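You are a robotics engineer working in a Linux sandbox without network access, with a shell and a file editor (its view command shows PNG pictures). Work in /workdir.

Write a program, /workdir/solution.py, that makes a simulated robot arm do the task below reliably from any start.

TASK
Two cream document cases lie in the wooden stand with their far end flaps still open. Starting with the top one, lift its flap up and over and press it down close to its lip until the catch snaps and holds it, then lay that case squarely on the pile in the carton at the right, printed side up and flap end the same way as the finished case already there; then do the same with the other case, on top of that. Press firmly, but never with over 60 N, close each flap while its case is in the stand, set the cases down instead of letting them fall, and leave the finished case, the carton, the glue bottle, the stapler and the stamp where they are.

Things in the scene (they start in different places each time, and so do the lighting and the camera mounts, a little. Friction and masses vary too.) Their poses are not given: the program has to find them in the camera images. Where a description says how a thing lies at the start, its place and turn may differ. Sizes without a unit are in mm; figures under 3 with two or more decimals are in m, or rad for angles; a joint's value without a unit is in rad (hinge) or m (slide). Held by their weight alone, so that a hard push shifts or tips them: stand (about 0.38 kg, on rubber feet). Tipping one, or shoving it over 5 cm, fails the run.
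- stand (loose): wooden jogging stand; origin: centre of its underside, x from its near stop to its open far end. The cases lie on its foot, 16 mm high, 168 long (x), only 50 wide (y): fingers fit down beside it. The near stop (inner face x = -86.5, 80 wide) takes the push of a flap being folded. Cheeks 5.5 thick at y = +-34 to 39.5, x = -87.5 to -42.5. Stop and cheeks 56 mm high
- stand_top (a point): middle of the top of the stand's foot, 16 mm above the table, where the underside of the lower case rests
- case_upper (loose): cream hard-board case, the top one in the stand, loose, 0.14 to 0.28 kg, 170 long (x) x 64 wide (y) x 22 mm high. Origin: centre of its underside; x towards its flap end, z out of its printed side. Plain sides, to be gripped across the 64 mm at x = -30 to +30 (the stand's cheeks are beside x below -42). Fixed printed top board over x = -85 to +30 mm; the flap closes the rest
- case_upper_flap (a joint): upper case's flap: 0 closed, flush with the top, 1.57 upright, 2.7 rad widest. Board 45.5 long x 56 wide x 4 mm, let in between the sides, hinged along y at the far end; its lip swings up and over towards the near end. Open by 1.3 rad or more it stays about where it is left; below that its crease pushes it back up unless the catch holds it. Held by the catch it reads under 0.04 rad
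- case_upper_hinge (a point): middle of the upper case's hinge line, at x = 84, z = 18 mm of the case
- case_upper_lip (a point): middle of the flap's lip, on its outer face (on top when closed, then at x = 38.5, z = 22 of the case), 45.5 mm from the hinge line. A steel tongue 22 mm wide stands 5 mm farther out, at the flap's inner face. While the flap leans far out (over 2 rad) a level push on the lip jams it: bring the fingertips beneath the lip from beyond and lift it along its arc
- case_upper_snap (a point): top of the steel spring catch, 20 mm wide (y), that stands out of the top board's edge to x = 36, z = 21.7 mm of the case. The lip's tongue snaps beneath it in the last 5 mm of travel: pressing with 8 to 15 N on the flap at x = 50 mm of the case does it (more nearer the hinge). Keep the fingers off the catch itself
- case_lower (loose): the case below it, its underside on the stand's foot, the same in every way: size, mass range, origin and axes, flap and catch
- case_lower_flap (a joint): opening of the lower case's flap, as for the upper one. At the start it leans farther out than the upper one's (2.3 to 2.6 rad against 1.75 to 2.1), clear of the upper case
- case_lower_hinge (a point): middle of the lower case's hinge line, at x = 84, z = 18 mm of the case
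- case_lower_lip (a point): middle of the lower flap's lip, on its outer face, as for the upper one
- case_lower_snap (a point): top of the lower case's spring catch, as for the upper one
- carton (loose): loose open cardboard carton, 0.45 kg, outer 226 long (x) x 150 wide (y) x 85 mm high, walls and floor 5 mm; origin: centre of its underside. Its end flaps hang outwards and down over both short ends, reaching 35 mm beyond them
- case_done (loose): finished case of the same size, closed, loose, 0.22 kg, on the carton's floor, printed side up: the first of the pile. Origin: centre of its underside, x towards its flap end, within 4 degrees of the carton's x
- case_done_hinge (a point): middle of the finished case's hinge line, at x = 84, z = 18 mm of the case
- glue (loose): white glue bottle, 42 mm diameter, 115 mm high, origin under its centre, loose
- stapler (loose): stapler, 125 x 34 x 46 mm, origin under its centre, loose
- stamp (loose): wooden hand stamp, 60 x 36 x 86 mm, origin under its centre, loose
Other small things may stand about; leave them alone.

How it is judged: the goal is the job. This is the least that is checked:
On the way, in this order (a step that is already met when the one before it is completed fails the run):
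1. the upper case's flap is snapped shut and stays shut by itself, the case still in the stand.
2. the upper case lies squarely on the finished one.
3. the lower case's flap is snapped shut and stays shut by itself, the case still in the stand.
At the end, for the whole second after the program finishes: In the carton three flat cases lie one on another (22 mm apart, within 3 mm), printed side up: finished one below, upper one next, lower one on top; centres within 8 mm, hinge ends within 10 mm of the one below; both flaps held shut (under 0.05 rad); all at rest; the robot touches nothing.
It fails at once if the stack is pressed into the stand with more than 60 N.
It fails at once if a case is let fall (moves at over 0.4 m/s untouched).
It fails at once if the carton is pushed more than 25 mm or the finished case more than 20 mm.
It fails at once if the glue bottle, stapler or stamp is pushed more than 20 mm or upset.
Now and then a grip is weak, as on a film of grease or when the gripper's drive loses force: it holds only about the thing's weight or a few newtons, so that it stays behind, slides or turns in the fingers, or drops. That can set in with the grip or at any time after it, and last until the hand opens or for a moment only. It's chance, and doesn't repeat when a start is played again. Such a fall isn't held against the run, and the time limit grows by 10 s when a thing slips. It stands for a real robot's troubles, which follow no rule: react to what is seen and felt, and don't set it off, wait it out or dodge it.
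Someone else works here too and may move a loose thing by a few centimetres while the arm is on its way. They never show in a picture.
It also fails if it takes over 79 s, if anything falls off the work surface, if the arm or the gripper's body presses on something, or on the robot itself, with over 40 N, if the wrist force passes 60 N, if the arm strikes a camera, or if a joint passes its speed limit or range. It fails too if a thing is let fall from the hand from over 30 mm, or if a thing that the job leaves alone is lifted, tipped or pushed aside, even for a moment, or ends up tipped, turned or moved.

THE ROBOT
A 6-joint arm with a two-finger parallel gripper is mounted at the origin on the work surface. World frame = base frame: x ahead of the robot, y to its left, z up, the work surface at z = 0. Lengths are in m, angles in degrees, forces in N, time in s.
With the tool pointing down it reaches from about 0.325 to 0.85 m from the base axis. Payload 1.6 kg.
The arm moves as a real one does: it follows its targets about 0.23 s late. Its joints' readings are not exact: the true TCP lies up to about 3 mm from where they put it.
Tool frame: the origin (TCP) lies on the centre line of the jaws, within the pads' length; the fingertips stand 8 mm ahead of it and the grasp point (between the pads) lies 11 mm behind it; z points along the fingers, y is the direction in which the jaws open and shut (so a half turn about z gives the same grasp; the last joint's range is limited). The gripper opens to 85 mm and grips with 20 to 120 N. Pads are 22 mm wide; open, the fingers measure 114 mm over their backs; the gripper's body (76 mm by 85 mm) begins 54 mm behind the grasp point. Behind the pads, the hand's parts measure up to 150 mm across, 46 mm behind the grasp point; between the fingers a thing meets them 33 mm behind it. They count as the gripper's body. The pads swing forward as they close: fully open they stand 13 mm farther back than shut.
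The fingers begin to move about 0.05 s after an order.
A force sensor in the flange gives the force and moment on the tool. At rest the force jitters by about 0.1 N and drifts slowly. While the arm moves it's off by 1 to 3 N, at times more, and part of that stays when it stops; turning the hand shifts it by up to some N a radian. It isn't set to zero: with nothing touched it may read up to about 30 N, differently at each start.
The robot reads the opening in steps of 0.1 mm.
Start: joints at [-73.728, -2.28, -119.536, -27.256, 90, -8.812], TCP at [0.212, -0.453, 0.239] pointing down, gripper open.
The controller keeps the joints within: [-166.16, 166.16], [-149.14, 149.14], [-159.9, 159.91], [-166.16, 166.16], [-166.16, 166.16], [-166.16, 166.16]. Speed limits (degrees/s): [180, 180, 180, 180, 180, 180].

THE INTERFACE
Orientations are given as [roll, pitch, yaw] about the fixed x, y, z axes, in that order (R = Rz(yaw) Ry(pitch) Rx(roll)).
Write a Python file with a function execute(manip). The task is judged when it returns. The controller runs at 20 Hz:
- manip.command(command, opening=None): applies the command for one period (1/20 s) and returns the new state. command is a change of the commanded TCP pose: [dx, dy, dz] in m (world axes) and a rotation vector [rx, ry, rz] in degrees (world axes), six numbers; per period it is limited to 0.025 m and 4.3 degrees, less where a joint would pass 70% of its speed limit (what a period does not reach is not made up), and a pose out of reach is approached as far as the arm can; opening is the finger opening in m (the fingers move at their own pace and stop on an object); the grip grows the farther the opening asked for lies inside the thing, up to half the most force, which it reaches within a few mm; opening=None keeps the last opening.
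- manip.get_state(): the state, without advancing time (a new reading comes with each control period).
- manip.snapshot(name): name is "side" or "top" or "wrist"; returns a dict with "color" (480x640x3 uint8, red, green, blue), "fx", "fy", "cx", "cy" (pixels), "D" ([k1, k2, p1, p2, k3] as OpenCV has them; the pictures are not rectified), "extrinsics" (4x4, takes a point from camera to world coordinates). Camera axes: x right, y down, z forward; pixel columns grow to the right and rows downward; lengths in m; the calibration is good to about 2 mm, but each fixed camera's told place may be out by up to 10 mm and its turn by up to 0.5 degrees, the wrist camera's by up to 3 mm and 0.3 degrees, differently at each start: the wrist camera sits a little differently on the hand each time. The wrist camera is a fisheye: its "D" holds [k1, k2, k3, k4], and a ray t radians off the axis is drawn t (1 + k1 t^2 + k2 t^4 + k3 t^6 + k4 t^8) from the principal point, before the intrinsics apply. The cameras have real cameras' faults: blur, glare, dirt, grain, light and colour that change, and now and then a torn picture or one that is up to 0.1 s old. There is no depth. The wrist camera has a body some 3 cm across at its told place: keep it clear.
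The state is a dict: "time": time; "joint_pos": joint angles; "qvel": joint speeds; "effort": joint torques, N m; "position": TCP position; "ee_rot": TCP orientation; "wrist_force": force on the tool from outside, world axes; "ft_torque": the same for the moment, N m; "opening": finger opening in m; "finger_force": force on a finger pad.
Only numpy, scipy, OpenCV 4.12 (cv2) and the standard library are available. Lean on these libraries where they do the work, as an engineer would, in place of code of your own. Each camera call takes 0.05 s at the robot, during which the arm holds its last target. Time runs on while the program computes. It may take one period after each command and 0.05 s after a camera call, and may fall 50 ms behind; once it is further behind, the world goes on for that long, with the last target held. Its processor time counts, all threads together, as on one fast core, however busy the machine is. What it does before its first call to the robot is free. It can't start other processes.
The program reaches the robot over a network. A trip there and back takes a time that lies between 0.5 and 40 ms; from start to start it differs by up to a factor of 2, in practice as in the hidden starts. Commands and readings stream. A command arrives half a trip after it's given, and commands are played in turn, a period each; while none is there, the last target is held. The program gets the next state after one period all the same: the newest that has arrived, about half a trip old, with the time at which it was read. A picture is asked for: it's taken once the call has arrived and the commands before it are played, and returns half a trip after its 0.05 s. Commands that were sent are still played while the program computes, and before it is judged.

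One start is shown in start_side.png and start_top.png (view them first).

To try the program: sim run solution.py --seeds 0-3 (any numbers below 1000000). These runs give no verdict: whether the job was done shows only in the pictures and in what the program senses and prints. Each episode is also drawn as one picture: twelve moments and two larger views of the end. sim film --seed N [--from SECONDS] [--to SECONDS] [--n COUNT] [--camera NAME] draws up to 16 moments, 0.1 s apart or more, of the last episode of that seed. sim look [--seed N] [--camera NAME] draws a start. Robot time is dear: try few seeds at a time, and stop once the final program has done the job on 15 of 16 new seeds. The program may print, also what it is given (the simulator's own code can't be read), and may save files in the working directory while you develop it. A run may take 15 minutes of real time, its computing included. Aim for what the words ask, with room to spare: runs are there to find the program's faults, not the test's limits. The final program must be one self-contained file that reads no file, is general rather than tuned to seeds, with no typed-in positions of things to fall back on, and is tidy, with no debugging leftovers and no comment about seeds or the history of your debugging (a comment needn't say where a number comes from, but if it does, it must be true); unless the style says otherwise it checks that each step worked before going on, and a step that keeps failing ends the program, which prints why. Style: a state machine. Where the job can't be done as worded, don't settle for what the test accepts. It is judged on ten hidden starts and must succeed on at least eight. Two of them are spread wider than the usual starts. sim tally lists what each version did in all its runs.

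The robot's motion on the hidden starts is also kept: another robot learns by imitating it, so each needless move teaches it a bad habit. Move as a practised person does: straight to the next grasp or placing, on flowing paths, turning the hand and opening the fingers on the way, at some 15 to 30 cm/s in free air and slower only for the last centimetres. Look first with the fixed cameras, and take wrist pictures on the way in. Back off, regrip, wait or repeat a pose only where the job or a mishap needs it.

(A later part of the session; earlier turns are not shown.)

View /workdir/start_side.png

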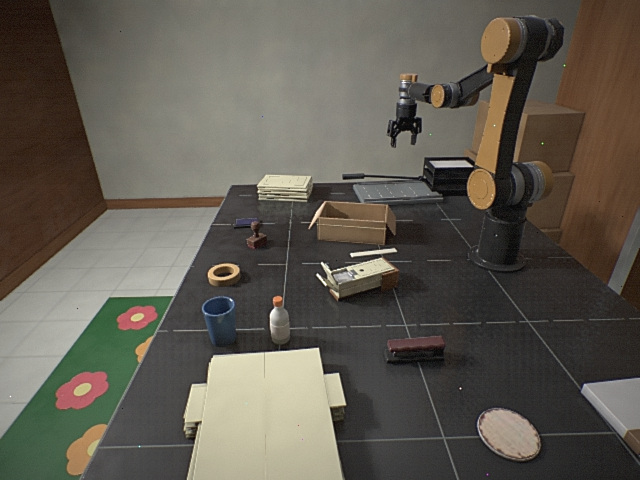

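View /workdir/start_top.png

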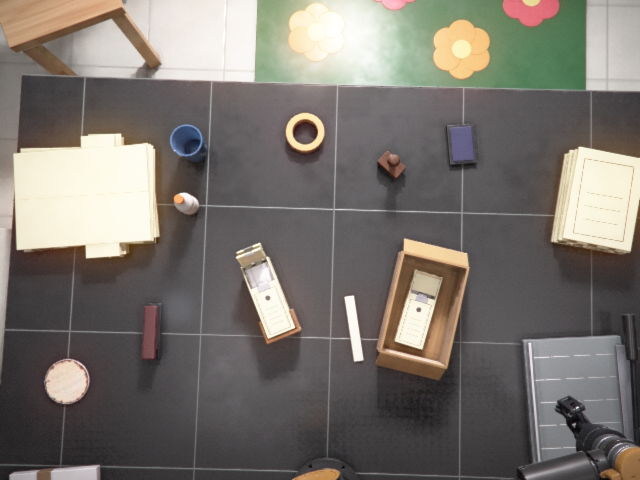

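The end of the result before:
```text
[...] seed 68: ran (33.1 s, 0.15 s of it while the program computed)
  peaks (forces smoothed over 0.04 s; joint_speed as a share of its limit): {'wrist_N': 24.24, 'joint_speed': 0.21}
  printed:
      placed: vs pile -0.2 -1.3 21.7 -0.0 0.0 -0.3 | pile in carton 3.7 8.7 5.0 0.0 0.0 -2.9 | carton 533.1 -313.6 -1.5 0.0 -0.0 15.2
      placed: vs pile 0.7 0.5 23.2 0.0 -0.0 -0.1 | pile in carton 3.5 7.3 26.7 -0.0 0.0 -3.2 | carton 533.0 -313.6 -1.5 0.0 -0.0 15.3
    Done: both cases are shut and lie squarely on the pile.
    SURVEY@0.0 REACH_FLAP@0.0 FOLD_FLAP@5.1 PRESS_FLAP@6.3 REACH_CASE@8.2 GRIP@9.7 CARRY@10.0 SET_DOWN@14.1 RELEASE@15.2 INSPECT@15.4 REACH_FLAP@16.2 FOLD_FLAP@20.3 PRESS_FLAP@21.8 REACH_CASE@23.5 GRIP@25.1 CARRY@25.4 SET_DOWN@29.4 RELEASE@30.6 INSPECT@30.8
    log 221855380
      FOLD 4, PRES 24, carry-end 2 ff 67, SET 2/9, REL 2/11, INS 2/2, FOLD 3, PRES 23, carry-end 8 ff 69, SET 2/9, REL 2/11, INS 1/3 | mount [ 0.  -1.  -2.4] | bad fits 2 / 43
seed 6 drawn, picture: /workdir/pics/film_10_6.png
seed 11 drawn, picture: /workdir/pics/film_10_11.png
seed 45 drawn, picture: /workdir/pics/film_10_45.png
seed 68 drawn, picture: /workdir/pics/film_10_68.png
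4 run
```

```bash
cd /workdir; python3 dev/show.py 221857751 ev; python3 dev/show.py 221857751 2.5 4.5 | awk 'NR%3==0'; python3 dev/show.py 221857885 ev; python3 dev/show.py 221857885 8.6 10.8; python3 dev/show.py 221857885 28.4 29.6; python3 dev/show.py 221857753 ev | head -30; python3 dev/show.py 221857885 pics
```

View /workdir/pics/a.png

```text
1 0.17 SURVEY carton [ 465.6 -192.4    0.    -0.     0.   -15.2] 0.73 0.17 hand [ 211.5 -451.5  237.6]
1 0.17 SURVEY shut [ 473.2 -196.2    5.    -0.    -0.   -17.9] 0.99 0.18 hand [ 211.5 -451.5  237.6]
1 0.17 SURVEY case [477.2 -43.   39.7  -0.    0.  -14.2] 0.96 0.19 hand [ 211.5 -451.5  237.6]
2 1.91 REACH_FLAP carton [ 465.7 -183.4   -1.4   -0.     0.   -15.2] 0.83 0.23 hand [ 369.5 -230.3  202.5]
2 1.91 REACH_FLAP shut [ 471.8 -186.9    6.6   -0.     0.   -17.5] 0.94 0.18 hand [ 369.5 -230.3  202.5]
3 2.20 REACH_FLAP carton [ 465.1 -185.6    0.9    0.     0.   -14.7] 0.52 0.94 hand [ 404.6 -177.7  192.1]
4 2.49 REACH_FLAP carton [ 464.3 -185.7    1.8    0.    -0.   -14.6] 0.52 0.71 hand [ 441.4 -126.8  183.4]
5 2.79 REACH_FLAP carton [ 463.8 -186.7    1.     0.     0.   -15.1] 0.78 0.22 hand [483.9 -81.7 174. ]
5 2.79 REACH_FLAP shut [ 471.2 -188.9    8.4    0.     0.   -17.7] 0.90 0.17 hand [483.9 -81.7 174. ]
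6 3.14 REACH_FLAP case [475.8 -37.8  42.4  -0.    0.  -14.4] 0.85 0.20 hand [536.3 -60.2 163.3]
2.64 REACH_FLAP cmd [502.3 -68.8 169.6] pos [ 461.6 -101.5  178.8] F [-1.5  1.1 -1. ] o 55.0 ff 0.0
2.89 REACH_FLAP cmd [538.3 -59.7 162.2] pos [499.5 -70.6 170.7] F [-2.8  0.6 -2. ] o 55.0 ff 0.0
3.04 REACH_FLAP cmd [570.8 -66.6 155.3] pos [520.3 -61.8 166.4] F [-2.9  2.1 -1.2] o 55.0 ff 0.0
3.29 REACH_FLAP cmd [589.6 -68.2 142.8] pos [559.3 -62.3 158.3] F [-2.7  0.9 -1.2] o 55.0 ff 0.0
3.44 REACH_FLAP cmd [589.3 -67.3 142.8] pos [577.  -64.6 150.1] F [-1.5  1.8 -0.7] o 55.0 ff 0.0
3.59 REACH_FLAP cmd [589.2 -67.1 142.8] pos [585.  -67.2 145.4] F [-2.2  0.9 -1.2] o 55.0 ff 0.0
3.74 REACH_FLAP cmd [589.2 -67.  142.8] pos [587.8 -67.2 143.9] F [-2.2  1.  -1.4] o 55.0 ff 0.0
3.89 REACH_FLAP cmd [589.2 -67.  142.8] pos [588.7 -67.1 143.4] F [-2.1  1.1 -1.4] o 55.0 ff 0.0
4.04 REACH_FLAP cmd [589.2 -67.  142.8] pos [589.  -67.  143.2] F [-2.1  1.2 -1.6] o 55.0 ff 0.0
4.19 REACH_FLAP cmd [589.2 -67.  142.8] pos [589.1 -66.9 143.2] F [-2.   1.1 -1.4] o 55.0 ff 0.0
4.34 REACH_FLAP cmd [589.2 -67.  142.8] pos [589.1 -66.8 143.1] F [-2.1  1.1 -1.3] o 55.0 ff 0.0
4.49 REACH_FLAP cmd [589.2 -67.  142.8] pos [589.2 -66.8 143.1] F [-2.1  1.  -1.6] o 55.0 ff 0.0
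1 0.15 SURVEY carton [ 472.1 -315.3   -0.     0.    -0.    -8.7] 0.71 0.21 hand [ 211.5 -451.5  237.6]
1 0.15 SURVEY shut [ 488.9 -317.     5.     0.    -0.   -10.7] 0.95 0.20 hand [ 211.5 -451.5  237.6]
1 0.15 SURVEY case [530.   92.   39.4   0.    0.  -26. ] 0.60 0.25 hand [ 211.5 -451.5  237.6]
2 1.95 REACH_FLAP carton [ 495.3 -311.4   -1.9    0.    -0.    -8.8] 0.70 0.34 hand [ 374.  -196.4  207.4]
2 1.95 REACH_FLAP shut [ 495.1 -309.2    7.1    0.    -0.   -10.5] 0.99 0.24 hand [ 374.  -196.4  207.4]
3 2.98 REACH_FLAP case [537.3  93.8  39.4  -0.    0.  -25.1] 0.87 0.24 hand [503.5  10.1 179.6]
4 3.32 REACH_FLAP case [537.8  93.3  40.9  -0.   -0.  -25.1] 0.88 0.17 hand [555.6  57.2 170.7]
5 3.65 REACH_FLAP case [536.5  94.6  39.   -0.    0.  -25.3] 0.88 0.28 hand [610.4  61.  159.5]
6 7.98 REACH_CASE case [536.1  95.7  38.   -0.   -0.  -25.9] 0.86 0.26 hand [557.5  84.6  79.9]
7 9.02 GRIP shut [536.5  95.4  37.7  -0.2   0.1 -25.8] 0.85 0.16 hand [537.5  95.1  45.7]
8 10.81 FIND_CASE shut [534.4  93.8  37.5  -0.3  -0.1 -25.9] 0.92 0.12 hand [534.   94.9 149.9]
8 10.81 FIND_CASE shut [534.4  93.8  37.5  -0.3  -0.1 -25.9] 0.92 0.12 hand [534.   94.9 149.9]
9 12.52 GRIP shut [535.5  93.6  37.2  -0.2   0.1 -25.8] 0.86 0.16 hand [535.5  93.5  46. ]
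10 13.20 CARRY shut [533.1  91.9  77.2  -0.2  -0.1 -25.5] 0.85 0.17 hand [532.7  89.1  92.8]
11 13.88 CARRY shut [524.1 -23.8 110.   -0.   -0.3 -21.3] 0.85 0.17 hand [522.6 -35.9 118.7]
12 14.47 CARRY shut [ 510.  -159.3  110.7    0.    -0.1  -16.1] 0.85 0.18 hand [ 508.6 -171.5  119.1]
12 14.47 CARRY carton [ 485.9 -313.1    0.     0.    -0.    -9.4] 0.76 0.29 hand [ 508.6 -171.5  119.1]
12 14.47 CARRY shut [ 493.6 -314.5    4.2    0.    -0.   -11.2] 0.79 0.21 hand [ 508.6 -171.5  119.1]
13 14.81 CARRY shut [ 501.9 -240.2  110.5    0.    -0.   -13.3] 0.81 0.18 hand [ 500.4 -253.   119. ]
13 14.81 CARRY carton [ 486.4 -314.6   -1.5   -0.    -0.    -9. ] 0.68 0.31 hand [ 500.4 -253.   119. ]
14 15.14 CARRY shut [ 493.7 -302.9   98.3   -0.1    0.2  -11.5] 0.86 0.17 hand [ 493.3 -307.1  101.6]
14 15.14 CARRY carton [ 486.7 -313.7   -2.    -0.    -0.    -9.1] 0.88 0.18 hand [ 493.3 -307.1  101.6]
15 15.47 CARRY shut [ 494.3 -315.6   62.5   -0.2    0.1  -10.9] 0.86 0.16 hand [ 494.3 -315.8   66.2]
15 15.47 CARRY carton [ 487.1 -313.6   -2.1   -0.     0.    -9.1] 0.99 0.19 hand [ 494.3 -315.8   66.2]
16 17.91 INSPECT carton [ 486.9 -313.6   -1.6   -0.    -0.    -9. ] 1.00 0.17 hand [ 494.1 -315.1  128.3]
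16 17.91 INSPECT carton [ 486.9 -313.6   -1.6   -0.    -0.    -9. ] 1.00 0.17 hand [ 494.1 -315.1  128.3]
16 17.91 INSPECT shut [ 494.4 -314.9   25.3   -0.    -0.   -10.8] 0.92 0.14 hand [ 494.1 -315.1  128.3]
16 17.91 INSPECT shut [ 494.6 -315.    25.9   -0.3   -0.4  -10.8] 0.92 0.13 hand [ 494.1 -315.1  128.3]
17 19.59 REACH_FLAP case [539.7 102.1  19.6  -0.    0.  -25.5] 0.75 0.30 hand [542.8  -5.1 166. ]
18 19.93 REACH_FLAP case [536.3  93.4  18.1  -0.   -0.  -25. ] 0.85 0.19 hand [571.1  55.9 166.6]
19 20.27 REACH_FLAP case [534.7  94.9  16.3  -0.   -0.  -25.4] 0.91 0.15 hand [613.1  62.7 161.2]
20 25.15 REACH_CASE case [535.1  95.9  15.2  -0.   -0.  -25.7] 0.87 0.24 hand [555.7  84.9  58.1]
21 26.18 GRIP shut [535.6  95.7  15.2  -0.2   0.1 -25.6] 0.85 0.17 hand [536.1  95.4  23.9]
22 26.87 CARRY shut [533.5  94.   55.   -0.4  -0.  -25.6] 0.85 0.17 hand [533.6  94.1  71.5]
23 27.55 CARRY shut [527.1   8.6 109.5   0.1  -0.4 -22.4] 0.85 0.17 hand [526.1  -3.5 118.1]
24 28.29 CARRY shut [ 509.6 -163.9  110.3    0.2   -0.1  -16.2] 0.85 0.18 hand [ 508.7 -176.4  118.7]
24 28.29 CARRY carton [ 485.8 -313.3   -0.    -0.    -0.    -9.8] 0.70 0.32 hand [ 508.7 -176.4  118.7]
24 28.29 CARRY shut [ 493.8 -315.4   26.3   -0.     0.   -11.2] 0.78 0.19 hand [ 508.7 -176.4  118.7]
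25 28.62 CARRY shut [ 502.3 -239.8  110.3    0.1   -0.1  -13.4] 0.79 0.19 hand [ 501.6 -251.9  118.7]
25 28.62 CARRY carton [ 486.5 -314.5   -1.6   -0.    -0.    -9. ] 0.73 0.29 hand [ 501.6 -251.9  118.7]
26 28.96 CARRY shut [ 494.7 -303.   100.    -0.1    0.2  -11.3] 0.85 0.17 hand [ 494.8 -307.2  103.8]
26 28.96 CARRY carton [ 486.8 -313.7   -2.    -0.    -0.    -9.1] 0.89 0.18 hand [ 494.8 -307.2  103.8]
27 29.29 CARRY shut [ 495.1 -314.9   70.6   -0.2    0.1  -10.8] 0.85 0.17 hand [ 495.5 -315.2   75.7]
27 29.29 CARRY carton [ 487.1 -313.6   -2.    -0.     0.    -9.1] 1.00 0.18 hand [ 495.5 -315.2   75.7]
28 31.62 INSPECT carton [ 486.8 -313.6   -1.7   -0.    -0.    -9. ] 1.00 0.17 hand [ 494.9 -315.3  136. ]
28 31.62 INSPECT carton [ 486.8 -313.6   -1.7   -0.    -0.    -9. ] 1.00 0.17 hand [ 494.9 -315.3  136. ]
28 31.62 INSPECT shut [ 494.8 -314.9   47.2   -0.    -0.   -10.8] 0.92 0.13 hand [ 494.9 -315.3  136. ]
28 31.62 INSPECT shut [ 494.9 -315.    47.7   -0.2   -0.3  -10.8] 0.92 0.13 hand [ 494.9 -315.3  136. ]
8.63 REACH_CASE cmd [536.4  95.1  43.7] pos [536.6  95.2  49.3] F [0. 0. 0.] o 78.0 ff 0.0
8.68 GRIP cmd [536.4  95.1  43.7] pos [536.5  95.2  47.6] F [0.3 0.2 0.1] o 78.0 ff 0.0
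8.73 GRIP cmd [536.4  95.1  43.7] pos [536.5  95.2  46.4] F [-0.   0.  -0.1] o 76.6 ff 0.0
8.78 GRIP cmd [536.4  95.1  43.7] pos [536.5  95.2  45.6] F [0.  0.2 0.5] o 70.0 ff 0.0
8.83 GRIP cmd [536.4  95.1  43.7] pos [536.8  95.2  45.4] F [-11.4  -0.5  30. ] o 63.1 ff 42.5
8.88 GRIP cmd [536.4  95.1  43.7] pos [537.3  95.1  45.7] F [ 0.9 -0.1  5.9] o 62.6 ff 68.9
8.93 GRIP cmd [536.4  95.1  43.7] pos [537.4  95.1  45.7] F [-1.4 -0.   9.1] o 62.6 ff 69.4
9.07 CARRY cmd [536.4  95.1  44.9] pos [537.5  95.1  45.6] F [-1.4 -0.2  8.4] o 62.6 ff 69.5
9.12 CARRY cmd [536.4  95.1  47.2] pos [537.2  95.1  45.2] F [-0.5 -0.7  1.6] o 63.5 ff 25.6
9.17 CARRY cmd [536.4  95.1  51.6] pos [537.1  95.1  45.1] F [ 0.5 -0.3  1. ] o 63.8 ff 13.3
9.22 CARRY cmd [536.4  95.1  57.7] pos [536.8  95.1  44.8] F [ 1.2 -0.4  1.6] o 63.8 ff 11.9
9.27 CARRY cmd [536.4  95.1  65.4] pos [536.1  95.   44.8] F [ 0.4 -0.4 -1.7] o 63.8 ff 11.4
9.32 CARRY cmd [536.4  95.1  73.4] pos [535.6  94.9  46.3] F [ 0.4  0.4 -1.8] o 63.8 ff 10.9
9.37 CARRY cmd [536.4  95.   81.5] pos [535.4  94.8  49.6] F [-0.1  0.1 -2. ] o 63.8 ff 9.6
9.42 CARRY cmd [536.3  94.2  89.8] pos [535.1  94.5  54.2] F [ 0.7  0.1 -1.4] o 63.8 ff 7.8
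9.47 CARRY cmd [536.1  91.9  97.9] pos [535.   94.2  59.8] F [ 0.6 -0.1 -2.5] o 63.7 ff 6.0
9.52 CARRY cmd [535.7  88.3 104.8] pos [535.1  94.   66.4] F [ 1.1  0.1 -1.4] o 58.4 ff 0.0
9.57 FIND_CASE cmd [535.7  88.3 104.8] pos [535.3  94.   73.6] F [ 0.2 -0.6 -0.7] o 56.1 ff 0.0
9.62 FIND_CASE cmd [535.7  88.3 104.8] pos [535.2  93.8  80.9] F [-0.3 -0.4 -0.1] o 57.4 ff 0.0
9.67 FIND_CASE cmd [535.7  88.3 104.8] pos [535.2  93.6  87.7] F [ 0.9  0.  -0.3] o 64.2 ff 0.0
9.72 FIND_CASE cmd [535.7  88.3 104.8] pos [535.3  92.5  93. ] F [ 0.4 -0.1 -0. ] o 67.9 ff 0.0
9.77 FIND_CASE cmd [535.7  88.3 106. ] pos [535.2  91.5  96.7] F [0.4 0.  0.2] o 68.0 ff 0.0
9.82 FIND_CASE cmd [535.7  88.4 108.4] pos [535.1  90.7  99.3] F [ 0.3 -0.4 -0.1] o 68.0 ff 0.0
9.87 FIND_CASE cmd [535.6  88.6 112.7] pos [535.   90.1 101.1] F [0.3 0.2 0.4] o 68.0 ff 0.0
9.92 FIND_CASE cmd [535.5  89.1 118.8] pos [535.   89.6 102.8] F [-0.7 -0.3 -0.2] o 68.0 ff 0.0
9.97 FIND_CASE cmd [535.2  90.1 126.6] pos [535.   89.1 104.7] F [-0.2  0.3 -0.4] o 68.0 ff 0.0
10.02 FIND_CASE cmd [534.9  91.4 134.7] pos [535.   88.6 107.4] F [ 0.3 -0.1 -0.5] o 68.0 ff 0.0
10.07 FIND_CASE cmd [534.6  92.7 141.1] pos [535.2  88.1 111.2] F [ 0.6 -0.2 -0.3] o 68.0 ff 0.0
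10.12 FIND_CASE cmd [534.3  93.7 145.7] pos [535.3  87.6 116.2] F [ 1.2  0.1 -0.2] o 68.0 ff 0.0
10.17 FIND_CASE cmd [534.2  94.3 148.6] pos [535.4  88.2 122. ] F [ 0.6 -0.4  0.3] o 68.0 ff 0.0
10.22 FIND_CASE cmd [534.1  94.5 149.7] pos [535.4  88.9 128. ] F [ 1.  -0.4 -1.2] o 68.0 ff 0.0
10.27 FIND_CASE cmd [534.1  94.6 150. ] pos [535.4  89.7 133.6] F [ 1.3 -0.6  0.3] o 68.0 ff 0.0
10.32 FIND_CASE cmd [534.1  94.6 150. ] pos [535.3  90.6 138.4] F [ 1.1 -0.4 -0.2] o 68.0 ff 0.0
10.37 FIND_CASE cmd [534.1  94.6 150. ] pos [535.1  91.5 142.1] F [ 0.1 -0.1 -0.9] o 69.5 ff 0.0
10.42 FIND_CASE cmd [534.1  94.6 150. ] pos [534.8  92.5 144.8] F [-0.1  0.3  0.1] o 76.0 ff 0.0
10.47 FIND_CASE cmd [534.1  94.6 150. ] pos [534.5  93.5 146.6] F [ 0.8  0.3 -0.4] o 82.5 ff 0.0
10.52 FIND_CASE cmd [534.1  94.6 150. ] pos [534.2  94.4 147.8] F [ 0.9  0.2 -0.4] o 85.0 ff 0.0
10.57 FIND_CASE cmd [534.1  94.6 150. ] pos [534.1  94.7 148.5] F [ 0.7  0.  -0.5] o 85.0 ff 0.0
10.62 FIND_CASE cmd [534.1  94.6 150. ] pos [534.   94.8 149. ] F [ 0.3 -0.6 -0.3] o 85.0 ff 0.0
10.67 FIND_CASE cmd [534.1  94.6 150. ] pos [534.   94.9 149.4] F [ 0.3 -0.2 -0.3] o 85.0 ff 0.0
10.72 FIND_CASE cmd [534.1  94.6 150. ] pos [533.9  94.9 149.6] F [ 0.5 -0.3 -0.3] o 85.0 ff 0.0
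28.44 CARRY cmd [ 499.  -270.9  118.4] pos [ 504.6 -211.3  118.7] F [0. 0. 0.] o 62.6 ff 67.8
28.49 CARRY cmd [ 497.9 -282.7  118.4] pos [ 504.1 -220.8  118.6] F [-0.2  0.5  1.3] o 62.6 ff 67.8
28.54 CARRY cmd [ 496.1 -300.9  116.6] pos [ 503.2 -232.2  118.7] F [-0.1  0.5  1.8] o 62.6 ff 67.8
28.68 CARRY cmd [ 495.  -311.9  109.8] pos [ 500.3 -264.5  118.4] F [ 0.4 -0.5  1.9] o 62.6 ff 67.8
28.73 CARRY cmd [ 494.7 -314.7  104.2] pos [ 498.1 -276.6  118.1] F [-4.4 -8.2  1.3] o 62.6 ff 67.8
28.77 CARRY cmd [ 494.7 -315.3   97.9] pos [ 497.2 -285.5  117.2] F [-0.4 -2.1  2.3] o 62.6 ff 67.8
28.82 CARRY cmd [ 494.6 -315.3   91.9] pos [ 496.1 -293.3  114.7] F [-0.7 -2.   2.2] o 62.6 ff 67.8
28.88 CARRY cmd [ 494.6 -315.3   82.1] pos [ 495.3 -299.6  111.3] F [ 0.2 -2.8  2.5] o 62.6 ff 67.8
29.01 CARRY cmd [ 494.7 -315.3   75. ] pos [ 494.5 -309.8   98.2] F [ 0.1 -0.8  1.3] o 62.6 ff 67.8
29.06 CARRY cmd [ 494.7 -315.3   72. ] pos [ 494.3 -311.4   93.1] F [-0.5 -0.7  1.1] o 62.6 ff 67.8
29.11 CARRY cmd [ 494.7 -315.3   69.4] pos [ 494.6 -312.8   89.1] F [ 0.4 -0.8  1.1] o 62.6 ff 67.8
29.16 CARRY cmd [ 494.8 -315.3   66.9] pos [ 495.  -313.9   85.2] F [-0.2 -0.3  1.1] o 62.6 ff 67.8
29.21 CARRY cmd [ 494.8 -315.3   62.4] pos [ 495.4 -314.7   81.6] F [ 0.3 -1.   2.6] o 62.6 ff 67.8
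29.34 CARRY cmd [ 494.8 -315.3   60.1] pos [ 495.3 -315.3   72.1] F [ 0.1 -0.9  1.3] o 62.6 ff 67.8
29.39 SET_DOWN cmd [ 494.8 -315.3   60.1] pos [ 495.1 -315.2   69.2] F [-0.  -1.5  1.3] o 62.6 ff 67.8
29.44 SET_DOWN cmd [ 494.8 -315.3   60.1] pos [ 495.1 -315.2   66.9] F [ 0.5 -1.2  1.7] o 62.6 ff 67.8
29.49 SET_DOWN cmd [ 494.8 -315.3   60.1] pos [ 495.1 -315.2   65. ] F [-0.2 -1.3  2.1] o 62.6 ff 67.8
29.54 SET_DOWN cmd [ 494.8 -315.3   60.1] pos [ 495.  -315.2   63.5] F [ 0.  -1.2  2. ] o 62.6 ff 67.8
29.59 SET_DOWN cmd [ 494.8 -315.3   60.1] pos [ 494.9 -315.2   62.5] F [ 0.1 -1.4  1.7] o 62.6 ff 67.8
1 0.16 SURVEY carton [ 516.7 -216.8    0.    -0.     0.     8.7] 0.73 0.17 hand [ 211.5 -451.5  237.6]
1 0.16 SURVEY shut [ 521.1 -226.3    5.    -0.     0.     6.2] 0.92 0.20 hand [ 211.5 -451.5  237.6]
1 0.16 SURVEY case [582.7  54.7  40.8   0.   -0.    3.8] 0.83 0.22 hand [ 211.5 -451.5  237.6]
2 2.15 REACH_FLAP carton [ 508.6 -203.5   -2.6   -0.     0.     8.9] 0.75 0.33 hand [ 411.  -192.4  203.6]
2 2.15 REACH_FLAP shut [ 507.4 -212.6    5.3   -0.     0.     6.4] 0.90 0.15 hand [ 411.  -192.4  203.6]
3 2.45 REACH_FLAP carton [ 509.3 -203.8   -2.3   -0.     0.     9. ] 0.79 0.52 hand [ 450.4 -141.2  196.9]
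3 2.45 REACH_FLAP shut [ 507.2 -212.6    6.1   -0.     0.     6.6] 0.83 0.18 hand [ 450.4 -141.2  196.9]
4 2.75 REACH_FLAP carton [ 503.8 -205.4   -1.9   -0.     0.     9.2] 0.81 0.32 hand [488.9 -90.9 190.3]
4 2.75 REACH_FLAP shut [ 507.3 -212.4    7.6   -0.     0.     6.7] 0.81 0.19 hand [488.9 -90.9 190.3]
5 3.09 REACH_FLAP case [569.7  62.9  40.1  -0.   -0.    4.2] 0.82 0.22 hand [532.8 -34.  182.7]
6 3.43 REACH_FLAP case [570.3  62.6  41.1  -0.    0.    4. ] 0.87 0.19 hand [571.6  19.6 175. ]
7 3.78 REACH_FLAP case [568.2  62.8  39.8  -0.    0.    4.1] 0.79 0.24 hand [620.7  61.2 165.9]
8 8.38 REACH_CASE case [567.1  63.   37.8  -0.    0.    4. ] 0.85 0.26 hand [591.8  64.6  80. ]
9 9.37 GRIP shut [567.6  63.3  37.8  -0.2   0.2   4.1] 0.87 0.18 hand [568.9  62.4  52.7]
10 10.07 CARRY shut [564.8  61.1  77.   -0.    0.1   4.2] 0.87 0.17 hand [565.2  57.6 100.6]
11 10.81 CARRY shut [538.7 -66.4 109.6   0.1  -0.1   5.3] 0.87 0.18 hand [537.1 -78.4 125. ]
11 10.81 CARRY carton [ 499.3 -190.4    0.    -0.     0.     8.5] 0.52 83.54 hand [537.1 -78.4 125. ]
12 11.15 CARRY shut [ 521.2 -142.8  109.7    0.1   -0.1    6.1] 0.84 0.18 hand [ 519.8 -154.3  125.4]
12 11.15 CARRY carton [ 501.5 -206.4    0.9   -0.     0.     8.5] 0.66 0.32 hand [ 519.8 -154.3  125.4]
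13 11.50 CARRY shut [ 507.1 -203.    98.2   -0.2   -0.     6.3] 0.87 0.17 hand [ 506.5 -207.   106.9]
13 11.50 CARRY carton [ 502.1 -207.8   -1.8   -0.     0.     8.4] 0.91 0.20 hand [ 506.5 -207.   106.9]
14 11.85 CARRY shut [ 501.8 -214.    60.6   -0.2   -0.     6.2] 0.87 0.18 hand [ 502.7 -214.3   70.4]
14 11.85 CARRY carton [ 502.4 -207.6   -2.    -0.     0.     8.5] 0.91 0.19 hand [ 502.7 -214.3   70.4]
15 14.34 INSPECT carton [ 501.8 -206.3    2.7   -0.     0.     8.6] 0.67 0.20 hand [ 502.3 -212.9  126.1]
15 14.34 INSPECT carton [ 501.4 -207.9    5.8   -0.     0.     8.6] 0.70 0.19 hand [ 502.3 -212.9  126.1]
15 14.34 INSPECT shut [ 501.2 -214.4   32.2   -0.     0.     5.9] 0.87 0.13 hand [ 502.3 -212.9  126.1]
15 14.34 INSPECT shut [ 501.2 -214.4   32.3    0.    -0.1    5.9] 0.87 0.13 hand [ 502.3 -212.9  126.1]
16 15.58 REACH_FLAP case [568.3  61.2  18.1  -0.    0.    4.4] 0.79 0.22 hand [565.4 -19.2 166. ]
17 15.93 REACH_FLAP case [571.   61.1  22.3  -0.    0.    4.1] 0.76 0.25 hand [602.9  43.3 167.1]
18 16.23 REACH_FLAP case [567.1  61.5  17.   -0.    0.    3.9] 0.86 0.19 hand [643.6  66.5 163.4]
```

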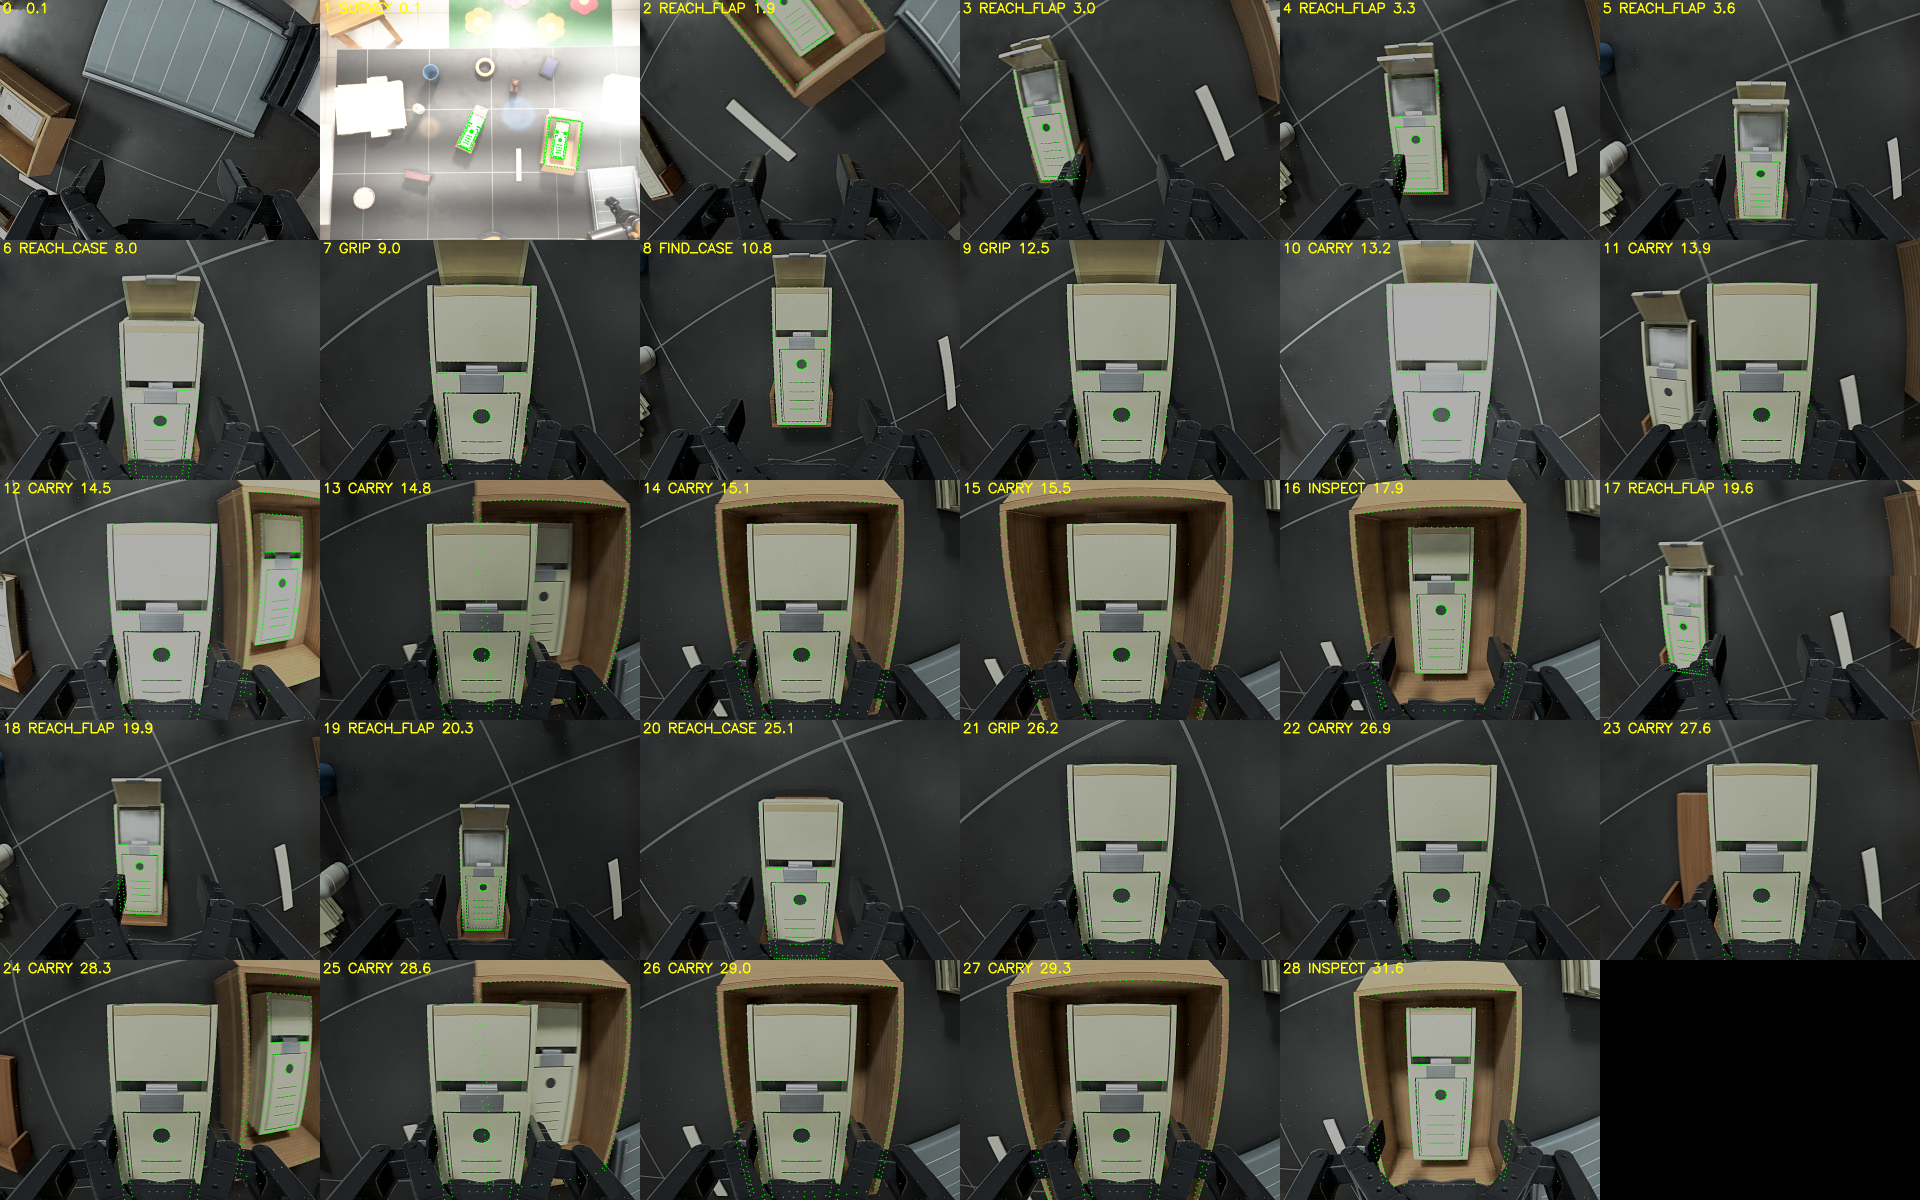

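```bash
cd /workdir; python3 dev/show.py 221857753 pics 2 3 4 11 12 15 13 24 25
```

View /workdir/pics/a.png

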